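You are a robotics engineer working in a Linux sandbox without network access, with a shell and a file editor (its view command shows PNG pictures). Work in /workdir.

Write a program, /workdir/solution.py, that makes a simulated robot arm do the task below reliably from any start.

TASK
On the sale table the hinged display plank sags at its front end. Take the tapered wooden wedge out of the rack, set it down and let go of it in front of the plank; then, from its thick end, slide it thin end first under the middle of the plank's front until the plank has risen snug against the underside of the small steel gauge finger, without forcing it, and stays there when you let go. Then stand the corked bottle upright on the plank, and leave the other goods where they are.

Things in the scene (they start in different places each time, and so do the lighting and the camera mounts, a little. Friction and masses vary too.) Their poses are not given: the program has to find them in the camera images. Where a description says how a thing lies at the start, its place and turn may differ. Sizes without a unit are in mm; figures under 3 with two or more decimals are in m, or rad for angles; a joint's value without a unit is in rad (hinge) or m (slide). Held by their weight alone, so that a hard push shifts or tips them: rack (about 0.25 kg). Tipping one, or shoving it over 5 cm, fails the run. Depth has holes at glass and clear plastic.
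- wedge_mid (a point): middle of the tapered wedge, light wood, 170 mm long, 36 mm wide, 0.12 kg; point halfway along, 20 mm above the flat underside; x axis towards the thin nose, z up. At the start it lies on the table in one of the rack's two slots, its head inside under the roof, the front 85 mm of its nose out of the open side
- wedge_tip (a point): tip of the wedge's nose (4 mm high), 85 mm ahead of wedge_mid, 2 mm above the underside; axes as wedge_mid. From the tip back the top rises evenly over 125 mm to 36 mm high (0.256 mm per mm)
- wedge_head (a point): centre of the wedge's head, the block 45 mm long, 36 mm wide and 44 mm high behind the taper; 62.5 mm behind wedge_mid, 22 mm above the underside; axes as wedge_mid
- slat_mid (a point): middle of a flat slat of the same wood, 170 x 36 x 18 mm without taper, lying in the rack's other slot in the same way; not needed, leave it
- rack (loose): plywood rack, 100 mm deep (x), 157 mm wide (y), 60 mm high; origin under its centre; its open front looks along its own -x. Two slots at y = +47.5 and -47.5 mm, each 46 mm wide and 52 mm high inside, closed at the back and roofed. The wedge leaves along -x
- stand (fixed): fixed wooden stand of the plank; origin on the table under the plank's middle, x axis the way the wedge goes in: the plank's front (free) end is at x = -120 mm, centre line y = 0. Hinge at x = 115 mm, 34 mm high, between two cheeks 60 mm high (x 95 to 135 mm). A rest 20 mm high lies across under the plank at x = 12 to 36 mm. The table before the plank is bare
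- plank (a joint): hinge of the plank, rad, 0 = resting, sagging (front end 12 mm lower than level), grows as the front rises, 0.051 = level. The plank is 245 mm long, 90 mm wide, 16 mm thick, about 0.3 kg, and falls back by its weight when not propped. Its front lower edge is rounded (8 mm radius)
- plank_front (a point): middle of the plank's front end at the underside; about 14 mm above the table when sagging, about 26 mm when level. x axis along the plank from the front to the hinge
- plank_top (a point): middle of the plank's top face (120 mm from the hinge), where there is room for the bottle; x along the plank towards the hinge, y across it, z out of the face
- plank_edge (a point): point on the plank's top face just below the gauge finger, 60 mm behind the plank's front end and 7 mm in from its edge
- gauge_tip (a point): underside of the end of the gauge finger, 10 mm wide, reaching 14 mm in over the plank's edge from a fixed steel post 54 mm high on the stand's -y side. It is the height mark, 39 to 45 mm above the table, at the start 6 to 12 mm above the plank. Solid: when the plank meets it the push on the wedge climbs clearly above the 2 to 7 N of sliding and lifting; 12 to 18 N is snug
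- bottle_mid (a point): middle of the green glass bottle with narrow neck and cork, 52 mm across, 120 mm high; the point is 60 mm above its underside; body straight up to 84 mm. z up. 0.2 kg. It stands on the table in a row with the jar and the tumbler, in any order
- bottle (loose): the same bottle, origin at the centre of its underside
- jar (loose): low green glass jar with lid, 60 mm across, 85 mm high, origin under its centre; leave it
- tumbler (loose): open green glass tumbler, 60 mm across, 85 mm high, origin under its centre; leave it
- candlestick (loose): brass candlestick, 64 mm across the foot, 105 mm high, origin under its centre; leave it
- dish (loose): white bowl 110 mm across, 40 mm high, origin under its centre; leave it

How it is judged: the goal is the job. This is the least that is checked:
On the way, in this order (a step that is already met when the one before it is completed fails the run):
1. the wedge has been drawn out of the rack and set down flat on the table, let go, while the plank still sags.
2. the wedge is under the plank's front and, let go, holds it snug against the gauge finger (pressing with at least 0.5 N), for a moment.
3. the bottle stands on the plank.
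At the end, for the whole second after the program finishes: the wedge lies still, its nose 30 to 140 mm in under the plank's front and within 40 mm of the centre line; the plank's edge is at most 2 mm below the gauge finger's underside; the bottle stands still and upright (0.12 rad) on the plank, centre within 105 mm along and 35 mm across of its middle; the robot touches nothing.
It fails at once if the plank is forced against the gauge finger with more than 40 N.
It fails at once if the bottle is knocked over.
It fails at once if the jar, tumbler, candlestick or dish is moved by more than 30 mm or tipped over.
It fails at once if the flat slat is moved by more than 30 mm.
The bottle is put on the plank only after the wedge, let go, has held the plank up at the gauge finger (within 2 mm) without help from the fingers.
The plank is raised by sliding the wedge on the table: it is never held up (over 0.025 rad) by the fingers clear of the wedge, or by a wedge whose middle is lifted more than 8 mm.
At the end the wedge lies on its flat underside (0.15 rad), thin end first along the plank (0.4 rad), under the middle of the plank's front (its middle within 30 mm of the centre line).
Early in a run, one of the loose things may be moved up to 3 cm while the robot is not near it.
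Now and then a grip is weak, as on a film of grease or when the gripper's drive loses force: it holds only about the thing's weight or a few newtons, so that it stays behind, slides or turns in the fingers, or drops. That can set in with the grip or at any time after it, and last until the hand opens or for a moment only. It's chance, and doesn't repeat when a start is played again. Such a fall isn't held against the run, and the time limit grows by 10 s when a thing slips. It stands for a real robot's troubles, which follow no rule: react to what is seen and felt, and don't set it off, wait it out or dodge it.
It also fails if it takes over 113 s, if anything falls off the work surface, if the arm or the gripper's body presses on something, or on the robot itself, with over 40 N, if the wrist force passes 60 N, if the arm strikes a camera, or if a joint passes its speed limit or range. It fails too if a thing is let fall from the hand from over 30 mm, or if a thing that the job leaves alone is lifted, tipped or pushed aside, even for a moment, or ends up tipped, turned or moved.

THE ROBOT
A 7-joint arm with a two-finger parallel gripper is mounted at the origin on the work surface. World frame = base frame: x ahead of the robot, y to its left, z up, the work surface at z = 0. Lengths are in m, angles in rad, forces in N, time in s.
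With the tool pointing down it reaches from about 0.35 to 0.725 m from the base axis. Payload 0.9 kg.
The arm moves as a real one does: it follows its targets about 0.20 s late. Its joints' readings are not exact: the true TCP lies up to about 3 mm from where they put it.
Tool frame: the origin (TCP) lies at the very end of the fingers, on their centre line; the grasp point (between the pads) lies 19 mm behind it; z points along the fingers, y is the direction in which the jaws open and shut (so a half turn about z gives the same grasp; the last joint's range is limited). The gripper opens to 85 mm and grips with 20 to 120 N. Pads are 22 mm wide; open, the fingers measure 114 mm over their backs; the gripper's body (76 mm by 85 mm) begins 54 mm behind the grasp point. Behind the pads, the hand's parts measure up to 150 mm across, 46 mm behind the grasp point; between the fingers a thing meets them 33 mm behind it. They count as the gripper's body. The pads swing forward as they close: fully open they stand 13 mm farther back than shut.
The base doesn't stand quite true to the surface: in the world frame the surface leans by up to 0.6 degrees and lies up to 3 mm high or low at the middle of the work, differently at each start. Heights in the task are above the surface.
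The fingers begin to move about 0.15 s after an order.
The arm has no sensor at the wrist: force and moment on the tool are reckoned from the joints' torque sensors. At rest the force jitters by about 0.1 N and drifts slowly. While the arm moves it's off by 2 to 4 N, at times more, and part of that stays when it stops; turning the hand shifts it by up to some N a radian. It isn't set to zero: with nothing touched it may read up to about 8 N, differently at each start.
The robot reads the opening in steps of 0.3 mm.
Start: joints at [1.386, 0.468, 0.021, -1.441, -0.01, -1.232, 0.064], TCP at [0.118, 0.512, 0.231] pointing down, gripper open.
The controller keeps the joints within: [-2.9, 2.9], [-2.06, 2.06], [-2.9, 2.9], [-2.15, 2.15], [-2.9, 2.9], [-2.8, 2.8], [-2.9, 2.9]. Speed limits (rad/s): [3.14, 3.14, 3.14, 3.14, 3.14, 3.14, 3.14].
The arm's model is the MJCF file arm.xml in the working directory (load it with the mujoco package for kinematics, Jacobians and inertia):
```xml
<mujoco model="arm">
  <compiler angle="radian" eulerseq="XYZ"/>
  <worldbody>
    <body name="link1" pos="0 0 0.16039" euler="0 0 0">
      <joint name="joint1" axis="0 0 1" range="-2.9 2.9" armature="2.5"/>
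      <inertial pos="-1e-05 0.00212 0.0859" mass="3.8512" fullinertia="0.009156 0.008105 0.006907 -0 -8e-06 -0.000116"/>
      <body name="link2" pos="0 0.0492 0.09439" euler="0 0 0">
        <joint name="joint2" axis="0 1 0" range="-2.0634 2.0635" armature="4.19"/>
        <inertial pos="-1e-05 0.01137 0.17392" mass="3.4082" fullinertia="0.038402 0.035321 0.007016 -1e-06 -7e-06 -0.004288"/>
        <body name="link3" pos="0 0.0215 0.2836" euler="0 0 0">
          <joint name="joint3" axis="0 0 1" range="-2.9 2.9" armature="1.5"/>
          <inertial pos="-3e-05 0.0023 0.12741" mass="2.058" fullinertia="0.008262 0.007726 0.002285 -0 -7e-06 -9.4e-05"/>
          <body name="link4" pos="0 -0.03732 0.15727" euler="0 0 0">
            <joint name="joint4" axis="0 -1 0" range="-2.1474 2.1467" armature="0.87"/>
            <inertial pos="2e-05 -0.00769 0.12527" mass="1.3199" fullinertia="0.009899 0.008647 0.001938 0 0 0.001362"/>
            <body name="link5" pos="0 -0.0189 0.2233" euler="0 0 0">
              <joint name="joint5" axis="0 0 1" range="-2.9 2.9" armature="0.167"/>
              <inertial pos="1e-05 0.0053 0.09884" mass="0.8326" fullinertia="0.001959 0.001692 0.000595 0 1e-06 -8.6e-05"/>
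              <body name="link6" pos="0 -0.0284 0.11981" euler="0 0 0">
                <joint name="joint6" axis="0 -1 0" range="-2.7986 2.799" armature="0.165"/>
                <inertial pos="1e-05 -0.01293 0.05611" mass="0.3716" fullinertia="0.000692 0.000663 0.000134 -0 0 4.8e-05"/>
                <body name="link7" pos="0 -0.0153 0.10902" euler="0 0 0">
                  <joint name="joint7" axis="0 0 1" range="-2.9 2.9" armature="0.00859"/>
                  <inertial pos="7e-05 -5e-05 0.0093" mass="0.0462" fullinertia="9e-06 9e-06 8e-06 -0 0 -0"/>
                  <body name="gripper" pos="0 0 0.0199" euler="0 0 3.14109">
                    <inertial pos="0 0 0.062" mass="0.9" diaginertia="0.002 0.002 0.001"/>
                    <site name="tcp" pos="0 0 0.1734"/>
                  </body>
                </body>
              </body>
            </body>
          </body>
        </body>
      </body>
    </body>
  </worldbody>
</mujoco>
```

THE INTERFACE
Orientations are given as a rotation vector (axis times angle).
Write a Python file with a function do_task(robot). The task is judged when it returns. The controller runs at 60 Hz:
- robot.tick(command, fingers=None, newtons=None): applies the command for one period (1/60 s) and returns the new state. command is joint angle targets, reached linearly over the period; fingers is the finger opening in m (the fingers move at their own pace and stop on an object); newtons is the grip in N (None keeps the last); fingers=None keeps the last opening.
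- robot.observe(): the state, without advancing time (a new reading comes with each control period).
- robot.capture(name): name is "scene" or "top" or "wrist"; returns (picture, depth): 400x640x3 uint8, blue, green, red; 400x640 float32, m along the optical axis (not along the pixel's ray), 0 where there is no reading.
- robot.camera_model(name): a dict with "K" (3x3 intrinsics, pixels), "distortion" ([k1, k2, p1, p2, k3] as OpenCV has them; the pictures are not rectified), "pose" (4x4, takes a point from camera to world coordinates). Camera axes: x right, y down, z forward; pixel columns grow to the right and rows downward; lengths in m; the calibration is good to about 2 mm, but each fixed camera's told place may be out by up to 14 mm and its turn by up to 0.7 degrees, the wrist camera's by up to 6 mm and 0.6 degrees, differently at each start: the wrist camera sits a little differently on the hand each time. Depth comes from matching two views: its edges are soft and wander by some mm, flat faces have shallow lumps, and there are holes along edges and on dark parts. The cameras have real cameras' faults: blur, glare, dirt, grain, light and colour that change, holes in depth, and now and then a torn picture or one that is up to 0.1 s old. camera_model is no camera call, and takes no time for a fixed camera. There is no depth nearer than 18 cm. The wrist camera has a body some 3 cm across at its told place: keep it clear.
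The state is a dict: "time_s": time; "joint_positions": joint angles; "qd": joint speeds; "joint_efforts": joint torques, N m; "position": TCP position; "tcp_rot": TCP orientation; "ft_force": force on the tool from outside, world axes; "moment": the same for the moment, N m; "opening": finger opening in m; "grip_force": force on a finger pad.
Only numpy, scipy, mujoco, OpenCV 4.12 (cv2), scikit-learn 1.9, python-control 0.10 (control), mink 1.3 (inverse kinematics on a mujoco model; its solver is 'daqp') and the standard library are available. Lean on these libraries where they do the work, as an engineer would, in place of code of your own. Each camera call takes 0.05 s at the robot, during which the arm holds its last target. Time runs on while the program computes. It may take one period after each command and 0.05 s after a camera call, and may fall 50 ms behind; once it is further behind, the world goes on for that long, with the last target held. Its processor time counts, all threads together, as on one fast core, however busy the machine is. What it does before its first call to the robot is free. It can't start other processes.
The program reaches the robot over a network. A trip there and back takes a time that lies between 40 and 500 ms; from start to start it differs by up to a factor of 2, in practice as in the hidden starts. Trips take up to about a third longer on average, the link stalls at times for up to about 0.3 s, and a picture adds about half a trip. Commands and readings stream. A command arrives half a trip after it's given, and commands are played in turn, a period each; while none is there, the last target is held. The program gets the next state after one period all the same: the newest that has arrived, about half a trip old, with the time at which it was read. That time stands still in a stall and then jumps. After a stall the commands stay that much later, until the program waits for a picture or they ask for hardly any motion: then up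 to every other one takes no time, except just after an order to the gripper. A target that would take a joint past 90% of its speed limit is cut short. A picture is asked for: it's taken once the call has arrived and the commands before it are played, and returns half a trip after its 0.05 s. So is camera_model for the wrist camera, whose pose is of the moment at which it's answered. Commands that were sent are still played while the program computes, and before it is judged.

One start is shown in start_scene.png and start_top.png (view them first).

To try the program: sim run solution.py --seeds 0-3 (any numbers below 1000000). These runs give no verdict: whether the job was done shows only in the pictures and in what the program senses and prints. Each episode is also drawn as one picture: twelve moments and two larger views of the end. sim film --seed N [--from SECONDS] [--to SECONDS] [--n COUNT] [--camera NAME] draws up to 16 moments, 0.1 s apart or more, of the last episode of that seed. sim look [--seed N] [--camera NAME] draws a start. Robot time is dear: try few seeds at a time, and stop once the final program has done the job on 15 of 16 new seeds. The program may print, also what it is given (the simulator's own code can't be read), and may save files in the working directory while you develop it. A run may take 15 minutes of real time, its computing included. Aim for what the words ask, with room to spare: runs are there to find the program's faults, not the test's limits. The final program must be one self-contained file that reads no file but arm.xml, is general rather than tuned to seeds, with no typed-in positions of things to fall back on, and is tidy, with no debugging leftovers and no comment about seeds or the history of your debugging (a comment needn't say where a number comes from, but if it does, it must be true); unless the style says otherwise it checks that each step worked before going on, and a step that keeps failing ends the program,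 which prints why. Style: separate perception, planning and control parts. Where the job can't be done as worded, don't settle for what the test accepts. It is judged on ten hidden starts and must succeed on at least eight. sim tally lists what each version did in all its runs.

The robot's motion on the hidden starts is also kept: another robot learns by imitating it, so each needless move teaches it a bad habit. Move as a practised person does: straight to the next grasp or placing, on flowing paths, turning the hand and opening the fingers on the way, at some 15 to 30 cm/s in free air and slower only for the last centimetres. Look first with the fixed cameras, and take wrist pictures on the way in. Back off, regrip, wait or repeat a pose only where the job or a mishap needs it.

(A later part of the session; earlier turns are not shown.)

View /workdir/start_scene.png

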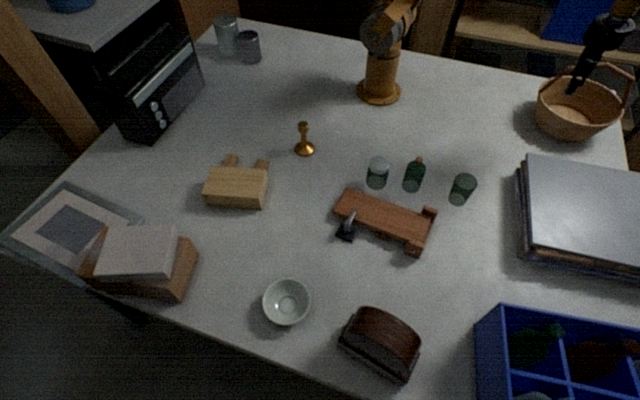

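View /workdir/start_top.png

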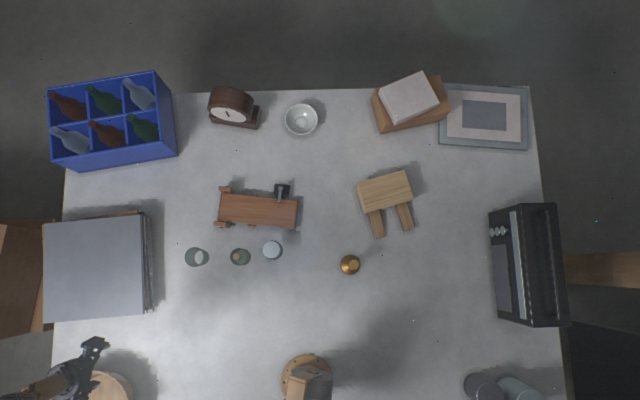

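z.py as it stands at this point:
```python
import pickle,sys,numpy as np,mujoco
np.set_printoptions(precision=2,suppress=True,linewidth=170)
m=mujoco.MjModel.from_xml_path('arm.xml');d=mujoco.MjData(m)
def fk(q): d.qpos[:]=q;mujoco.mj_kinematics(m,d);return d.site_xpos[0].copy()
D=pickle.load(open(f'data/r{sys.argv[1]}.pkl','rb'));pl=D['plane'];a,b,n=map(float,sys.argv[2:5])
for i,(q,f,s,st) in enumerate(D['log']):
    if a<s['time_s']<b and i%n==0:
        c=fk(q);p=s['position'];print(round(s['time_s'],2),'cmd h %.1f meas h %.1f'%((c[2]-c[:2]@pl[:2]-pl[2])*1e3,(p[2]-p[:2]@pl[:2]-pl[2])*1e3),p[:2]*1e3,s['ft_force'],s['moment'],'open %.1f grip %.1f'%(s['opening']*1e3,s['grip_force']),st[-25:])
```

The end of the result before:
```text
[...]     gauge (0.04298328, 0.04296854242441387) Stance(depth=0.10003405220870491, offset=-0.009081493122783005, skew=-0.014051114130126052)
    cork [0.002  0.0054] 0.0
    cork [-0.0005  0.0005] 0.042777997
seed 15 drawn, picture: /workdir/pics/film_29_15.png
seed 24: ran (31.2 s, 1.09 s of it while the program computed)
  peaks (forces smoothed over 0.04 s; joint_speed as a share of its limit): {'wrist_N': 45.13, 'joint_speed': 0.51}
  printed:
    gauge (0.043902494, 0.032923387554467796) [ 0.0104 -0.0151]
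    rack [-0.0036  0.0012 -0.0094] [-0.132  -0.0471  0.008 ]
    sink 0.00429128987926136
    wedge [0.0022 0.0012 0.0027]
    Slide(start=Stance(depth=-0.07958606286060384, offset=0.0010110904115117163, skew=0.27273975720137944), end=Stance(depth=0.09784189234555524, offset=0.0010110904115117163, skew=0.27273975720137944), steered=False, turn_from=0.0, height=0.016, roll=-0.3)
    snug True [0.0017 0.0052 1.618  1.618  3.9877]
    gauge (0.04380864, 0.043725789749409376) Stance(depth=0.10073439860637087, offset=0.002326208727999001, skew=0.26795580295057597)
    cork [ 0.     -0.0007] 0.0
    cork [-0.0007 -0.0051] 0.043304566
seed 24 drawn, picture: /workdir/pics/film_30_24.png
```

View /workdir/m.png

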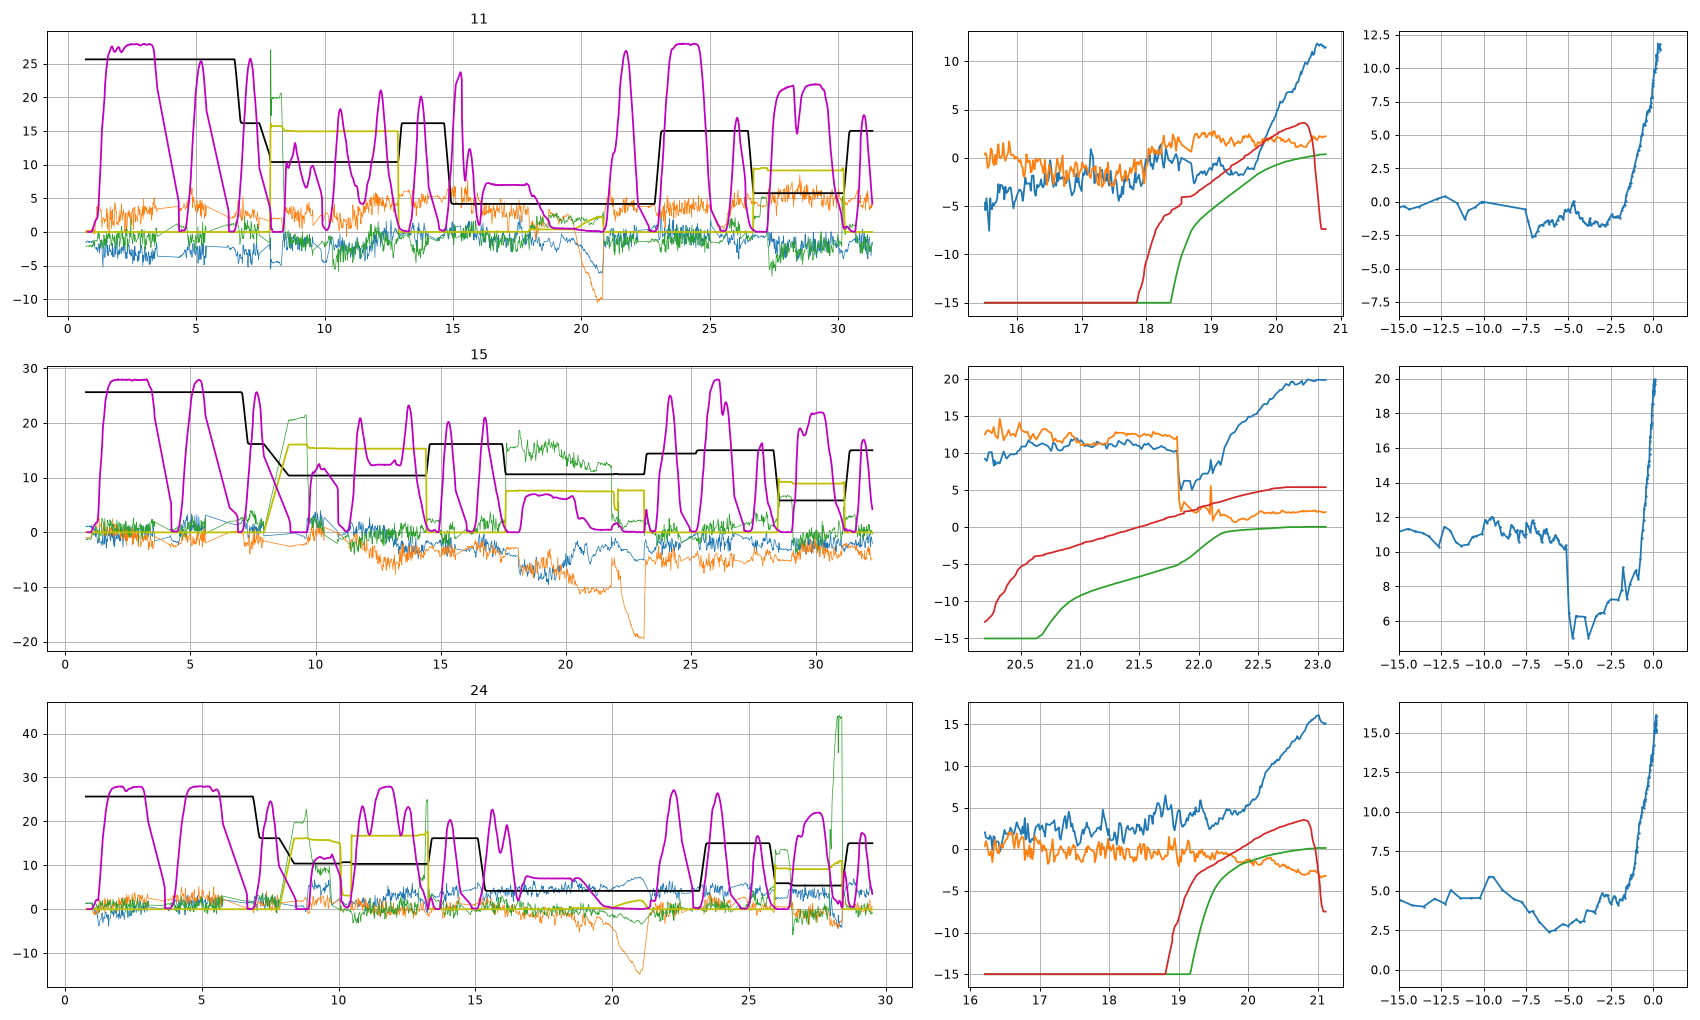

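```bash
cd /workdir; python z.py 24 8.3 11 5 | cut -c1-110; echo; python z.py 24 12.9 13.5 3| cut -c1-110;echo;  python z.py 24 25.8 28.6 4| cut -c1-110; sim film --seed 24 --from 8.4 --to 13.6 --n 16 --camera wrist; sim film --seed 24 --from 25.8 --to 28.8 --n 16 --camera wrist
```

View /workdir/pics/part_2_24.png

View /workdir/pics/part_3_24.png

```text
8.38 cmd h 3.1 meas h 4.1 [ 499.34 -264.04] [ 0.74  1.85 19.67] [ 0.31  0.39 -0.34] open 34.7 grip 48.3 ge/car
8.47 cmd h 3.1 meas h 4.1 [ 499.35 -264.06] [ 0.71  2.01 19.76] [ 0.3   0.38 -0.33] open 34.7 grip 48.3 ge/car
8.55 cmd h 3.1 meas h 4.1 [ 499.34 -264.06] [ 0.67  1.97 19.66] [ 0.3   0.38 -0.33] open 34.7 grip 48.3 _wedge
8.63 cmd h 3.4 meas h 4.1 [ 499.34 -264.04] [ 0.78  1.88 19.57] [ 0.29  0.36 -0.32] open 34.7 grip 48.3 _wedge
8.71 cmd h 4.5 meas h 4.1 [ 499.33 -264.05] [ 0.81  1.8  19.68] [ 0.29  0.38 -0.32] open 34.7 grip 48.3 _wedge
8.79 cmd h 5.2 meas h 4.1 [ 499.34 -264.05] [-0.47  2.52 21.29] [ 0.46  0.65 -0.31] open 34.7 grip 48.5 _wedge
8.88 cmd h 5.2 meas h 4.1 [ 499.34 -264.07] [ 4.57 -1.07 16.53] [-0.   -0.19 -0.31] open 34.7 grip 48.1 _wedge
8.97 cmd h 5.2 meas h 4.1 [ 496.32 -263.26] [ 6.43  1.43 13.71] [ 0.21 -0.32 -0.42] open 34.7 grip 47.7 _wedge
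9.05 cmd h 5.3 meas h 4.2 [ 488.67 -263.  ] [ 5.09  1.67 10.99] [ 0.22 -0.37 -0.36] open 34.7 grip 47.5 _wedge
9.12 cmd h 5.3 meas h 4.2 [ 480.54 -263.91] [ 6.68  1.18 10.65] [ 0.22 -0.3  -0.3 ] open 34.7 grip 47.4 _wedge
9.21 cmd h 5.3 meas h 4.2 [ 471.1 -265.6] [5.37 2.07 9.91] [ 0.24 -0.29 -0.43] open 34.7 grip 47.3 _wedge/carr
9.3 cmd h 5.4 meas h 4.2 [ 460.46 -267.75] [5.35 2.42 7.94] [ 0.2  -0.51 -0.39] open 34.7 grip 47.3 _wedge/car
9.35 cmd h 5.4 meas h 4.3 [ 454.73 -269.38] [3.16 1.36 9.49] [ 0.19 -0.19 -0.18] open 34.7 grip 47.2 _wedge/ca
9.46 cmd h 5.6 meas h 4.3 [ 443.25 -274.18] [4.25 2.56 8.92] [ 0.24 -0.37 -0.39] open 34.7 grip 47.3 _wedge/ca
9.53 cmd h 10.2 meas h 4.3 [ 435.2  -277.35] [6.06 1.84 9.32] [ 0.21 -0.4  -0.29] open 34.7 grip 47.3 _wedge/c
9.63 cmd h 15.4 meas h 4.3 [ 423.82 -280.  ] [5.48 0.21 8.71] [ 0.11 -0.46 -0.06] open 34.7 grip 47.3 _wedge/c
9.68 cmd h 17.3 meas h 4.4 [ 417.99 -280.5 ] [3.67 2.33 7.7 ] [ 0.15 -0.33 -0.4 ] open 34.7 grip 47.1 _wedge/c
10.06 cmd h 17.6 meas h 15.8 [ 392.35 -279.67] [ 1.59  0.98 -0.37] [ 0.04  0.03 -0.18] open 34.7 grip 43.9 _we
10.15 cmd h 19.2 meas h 16.7 [ 391.6  -279.88] [ 1.77 -0.15 -0.44] [ 0.   -0.05  0.04] open 35.7 grip 10.5 _we
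10.22 cmd h 25.0 meas h 17.0 [ 391.2  -279.93] [ 1.14 -0.2  -0.06] [0.01 0.04 0.03] open 35.7 grip 9.4 _wedge/
10.32 cmd h 35.7 meas h 17.2 [ 390.94 -279.98] [ 0.72  0.33 -0.25] [ 0.03  0.03 -0.04] open 35.7 grip 9.3 _wed
10.37 cmd h 51.2 meas h 17.6 [ 391.   -280.05] [ 1.41  0.62 -0.19] [ 0.04  0.03 -0.08] open 35.7 grip 9.3 _wed
10.46 cmd h 71.3 meas h 19.7 [ 390.16 -279.61] [ 1.72  0.09 -0.5 ] [-0.    0.01 -0.03] open 35.7 grip 9.1 _wed
10.54 cmd h 92.9 meas h 24.6 [ 388.55 -278.58] [ 1.59 -0.08 -2.89] [ 0.01 -0.16  0.02] open 34.4 grip 50.2 _we
10.63 cmd h 110.4 meas h 35.3 [ 387.94 -278.21] [ 2.04  1.6  -2.26] [ 0.05 -0.11 -0.2 ] open 34.4 grip 50.2 _w
10.72 cmd h 121.9 meas h 49.9 [ 388.49 -278.34] [ 0.74  2.5  -3.08] [ 0.07 -0.18 -0.43] open 34.4 grip 50.2 _w
10.81 cmd h 128.3 meas h 69.7 [ 390.15 -276.42] [ 1.41  1.26 -2.87] [ 0.02 -0.26 -0.25] open 34.4 grip 50.2 _w
10.9 cmd h 130.3 meas h 90.2 [ 393.62 -271.93] [ 1.48  1.2  -0.53] [ 0.03  0.05 -0.23] open 34.4 grip 50.2 _we
10.97 cmd h 130.3 meas h 104.6 [ 397.39 -266.36] [2.03 1.73 0.67] [ 0.06  0.14 -0.3 ] open 34.4 grip 50.2 _wed

12.95 cmd h 2.7 meas h 14.4 [567.59  19.89] [ 2.51 -0.5   5.02] [-0.05 -0.05 -0.52] open 34.4 grip 50.8 /fetch
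12.99 cmd h 2.7 meas h 12.3 [567.83  20.27] [1.51 1.15 7.23] [-0.01 -0.03 -0.46] open 34.4 grip 51.0 /fetch_we
13.05 cmd h 2.7 meas h 9.6 [568.03  20.69] [ 2.19 -0.19  6.39] [-0.22 -0.03 -0.57] open 34.4 grip 50.9 /fetch_
13.1 cmd h 2.7 meas h 7.7 [567.99  20.91] [1.02 1.69 7.01] [-0.1  -0.04 -0.38] open 34.4 grip 51.0 /fetch_wedg
13.12 cmd h 2.7 meas h 7.2 [567.94  20.99] [1.29 0.25 7.52] [-0.06 -0.09 -0.3 ] open 34.4 grip 51.0 /fetch_wed
13.2 cmd h 2.7 meas h 5.8 [567.86  21.12] [-0.26 -0.91 24.05] [-0.15  0.27 -0.43] open 34.4 grip 52.7 /fetch_w
13.24 cmd h 2.7 meas h 5.8 [567.86  21.13] [-0.36 -1.06 24.62] [-0.17  0.3  -0.43] open 34.4 grip 52.7 /fetch_
13.29 cmd h 2.7 meas h 5.3 [567.85  21.33] [ 2.18 -1.3   2.8 ] [ 0.51  0.04 -0.41] open 36.9 grip 0.0 /fetch_w
13.34 cmd h 2.9 meas h 4.2 [567.47  21.28] [ 3.07 -0.82  2.64] [ 0.38 -0.05 -0.42] open 44.0 grip 0.0 look_at_
13.4 cmd h 3.9 meas h 3.2 [566.68  21.17] [ 3.43 -0.68  3.15] [ 0.46 -0.04 -0.48] open 52.6 grip 0.0 look_at_w
13.44 cmd h 6.2 meas h 2.8 [566.45  21.16] [3.22 0.13 3.08] [ 0.47 -0.04 -0.48] open 53.9 grip 0.0 look_at_wed

25.87 cmd h 99.9 meas h 100.9 [464.74  54.34] [ 4.42 -0.35  5.07] [ 0.76 -0.03 -0.66] open 34.2 grip 0.0 e/car
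25.92 cmd h 99.9 meas h 100.6 [464.72  54.34] [ 4.07 -0.57  5.39] [ 0.77 -0.02 -0.6 ] open 26.8 grip 0.0 e/car
25.99 cmd h 99.9 meas h 100.6 [464.81  54.34] [ 2.31  0.73 12.92] [ 0.75  0.18 -0.55] open 19.7 grip 28.0 e/ca
26.07 cmd h 100.0 meas h 100.6 [464.82  54.34] [ 2.64  0.59 12.56] [ 0.75  0.18 -0.54] open 19.7 grip 27.9 ott
26.12 cmd h 100.7 meas h 100.6 [464.82  54.36] [ 2.55  0.57 12.57] [ 0.77  0.18 -0.55] open 19.7 grip 27.9 ott
26.19 cmd h 103.4 meas h 100.6 [464.81  54.35] [ 2.57  0.52 13.62] [ 0.79  0.21 -0.54] open 19.7 grip 27.9 ott
26.26 cmd h 109.2 meas h 100.6 [464.82  54.35] [ 2.55  0.59 13.52] [ 0.78  0.21 -0.56] open 19.7 grip 27.9 ott
26.31 cmd h 118.1 meas h 100.6 [464.82  54.35] [ 2.56  0.57 13.65] [ 0.78  0.21 -0.56] open 19.7 grip 27.9 ott
26.39 cmd h 129.8 meas h 100.6 [464.82  54.35] [ 2.55  0.49 13.43] [ 0.78  0.22 -0.56] open 19.7 grip 27.9 ott
26.46 cmd h 141.9 meas h 100.8 [464.64  54.33] [ 4.28  0.62 11.39] [ 0.7  -0.26 -0.48] open 19.7 grip 27.3 ott
26.52 cmd h 151.7 meas h 103.1 [464.24  54.24] [4.65 0.77 6.41] [ 0.36 -0.36 -0.52] open 19.0 grip 27.3 ottle/
26.59 cmd h 158.9 meas h 108.0 [462.91  54.03] [ 4.54  1.52 -2.11] [ 0.15 -0.18 -0.67] open 18.2 grip 27.3 ott
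26.65 cmd h 163.6 meas h 114.6 [462.08  53.97] [ 4.63 -1.3  -3.27] [-0.14 -0.16 -0.76] open 18.0 grip 27.4 ott
26.73 cmd h 165.7 meas h 125.4 [463.24  55.98] [ 4.27 -1.9  -2.39] [-0.17 -0.16 -0.6 ] open 18.0 grip 27.4 ott
26.79 cmd h 165.9 meas h 135.5 [465.28  60.02] [ 2.83 -0.01 -3.01] [-0.25 -0.14 -0.43] open 18.0 grip 27.4 ott
26.87 cmd h 165.9 meas h 145.5 [467.99  66.87] [ 3.94 -1.71 -1.06] [-0.02 -0.14 -0.55] open 18.0 grip 27.4 ott
26.93 cmd h 165.9 meas h 152.2 [470.85  75.04] [ 3.9  -0.36 -2.48] [-0.16 -0.17 -0.57] open 18.0 grip 27.4 ott
27.0 cmd h 165.9 meas h 158.1 [474.44  85.22] [ 2.78 -1.93 -0.55] [ 0.01 -0.08 -0.4 ] open 18.0 grip 27.4 ottl
27.07 cmd h 165.9 meas h 162.0 [478.6   97.08] [ 3.28 -2.04 -0.71] [ 0.01 -0.11 -0.45] open 18.0 grip 27.4 ott
27.12 cmd h 165.9 meas h 163.6 [482.25 108.19] [ 3.46 -1.21 -0.27] [ 0.16 -0.09 -0.48] open 18.0 grip 27.4 ott
27.18 cmd h 165.9 meas h 164.3 [485.88 119.76] [ 4.14  0.63 -2.58] [-0.09 -0.17 -0.63] open 18.0 grip 27.4 ott
27.26 cmd h 165.9 meas h 164.7 [490.68 135.  ] [ 3.18 -1.54 -0.89] [ 0.09 -0.08 -0.4 ] open 18.0 grip 27.4 ott
27.33 cmd h 165.7 meas h 165.0 [495.65 150.5 ] [ 3.8   1.47 -0.05] [ 0.35 -0.09 -0.6 ] open 18.0 grip 27.4 ott
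27.39 cmd h 164.8 meas h 165.0 [499.53 162.64] [ 4.88 -0.85 -1.92] [-0.05 -0.18 -0.7 ] open 18.0 grip 27.4 ott
27.46 cmd h 163.0 meas h 165.1 [503.98 176.54] [ 2.69 -2.5  -3.09] [-0.26 -0.13 -0.34] open 18.0 grip 27.4 ott
27.53 cmd h 160.0 meas h 165.1 [509.04 192.23] [ 4.43 -0.51  0.72] [ 0.36 -0.11 -0.66] open 18.0 grip 27.4 ott
27.59 cmd h 156.5 meas h 165.0 [512.95 204.42] [ 3.17 -1.6  -1.43] [ 0.02 -0.11 -0.41] open 18.0 grip 27.4 ott
27.66 cmd h 153.6 meas h 164.6 [517.39 218.04] [ 3.56 -0.68 -0.94] [ 0.12 -0.13 -0.48] open 18.0 grip 27.4 ott
27.73 cmd h 151.0 meas h 163.2 [521.84 232.09] [ 3.12 -0.93  0.47] [ 0.32 -0.06 -0.37] open 18.0 grip 27.4 ott
27.8 cmd h 148.4 meas h 161.1 [525.   242.35] [ 3.26 -0.08 -0.42] [ 0.23 -0.1  -0.42] open 18.0 grip 27.4 ottl
27.83 cmd h 145.8 meas h 159.7 [526.19 246.49] [ 3.45 -1.17 -0.04] [ 0.27 -0.1  -0.42] open 18.0 grip 27.4 ott
27.93 cmd h 143.9 meas h 156.0 [528.28 254.74] [ 3.64 -0.73 -0.1 ] [ 0.29 -0.1  -0.48] open 18.0 grip 27.4 ott
28.0 cmd h 143.2 meas h 155.1 [529.79 258.95] [ 1.08 -2.   14.17] [-0.13  0.37 -0.41] open 18.0 grip 28.7 ottl
28.04 cmd h 143.2 meas h 154.9 [530.5  260.22] [ 0.46 -3.6  24.32] [-0.11  0.55 -0.47] open 18.0 grip 29.5 /st
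28.12 cmd h 143.2 meas h 154.9 [532.01 261.11] [-1.01 -2.36 34.24] [-0.36  1.08 -0.65] open 18.0 grip 30.6 /st
28.2 cmd h 143.2 meas h 154.9 [533.37 261.86] [-2.53 -3.19 41.84] [-0.73  1.51 -0.7 ] open 18.0 grip 31.7 /sta
28.26 cmd h 143.2 meas h 154.9 [533.97 262.27] [-4.36 -4.41 43.97] [-0.97  1.7  -0.54] open 18.0 grip 32.2 /st
28.33 cmd h 143.2 meas h 154.7 [535.12 262.98] [-4.   -2.88 43.74] [-0.79  1.33 -0.38] open 18.0 grip 33.0 /st
28.4 cmd h 143.2 meas h 154.7 [535.29 263.14] [-4.16 -2.81 43.8 ] [-0.94  1.36 -0.41] open 18.0 grip 33.1 /sta
28.46 cmd h 143.3 meas h 151.4 [535.29 263.42] [4.22 0.57 4.49] [ 0.33 -0.05 -0.6 ] open 25.0 grip 0.2 ook_at_
28.5 cmd h 144.3 meas h 148.0 [533.87 262.7 ] [3.74 1.6  3.43] [ 0.57 -0.04 -0.59] open 31.1 grip 0.0 ook_at_b
28.56 cmd h 147.8 meas h 145.2 [532.6  262.08] [5.14 1.09 0.48] [ 0.18 -0.16 -0.79] open 40.0 grip 0.0 ook_at_
picture: /workdir/pics/part_2_24.png
picture: /workdir/pics/part_3_24.png
```

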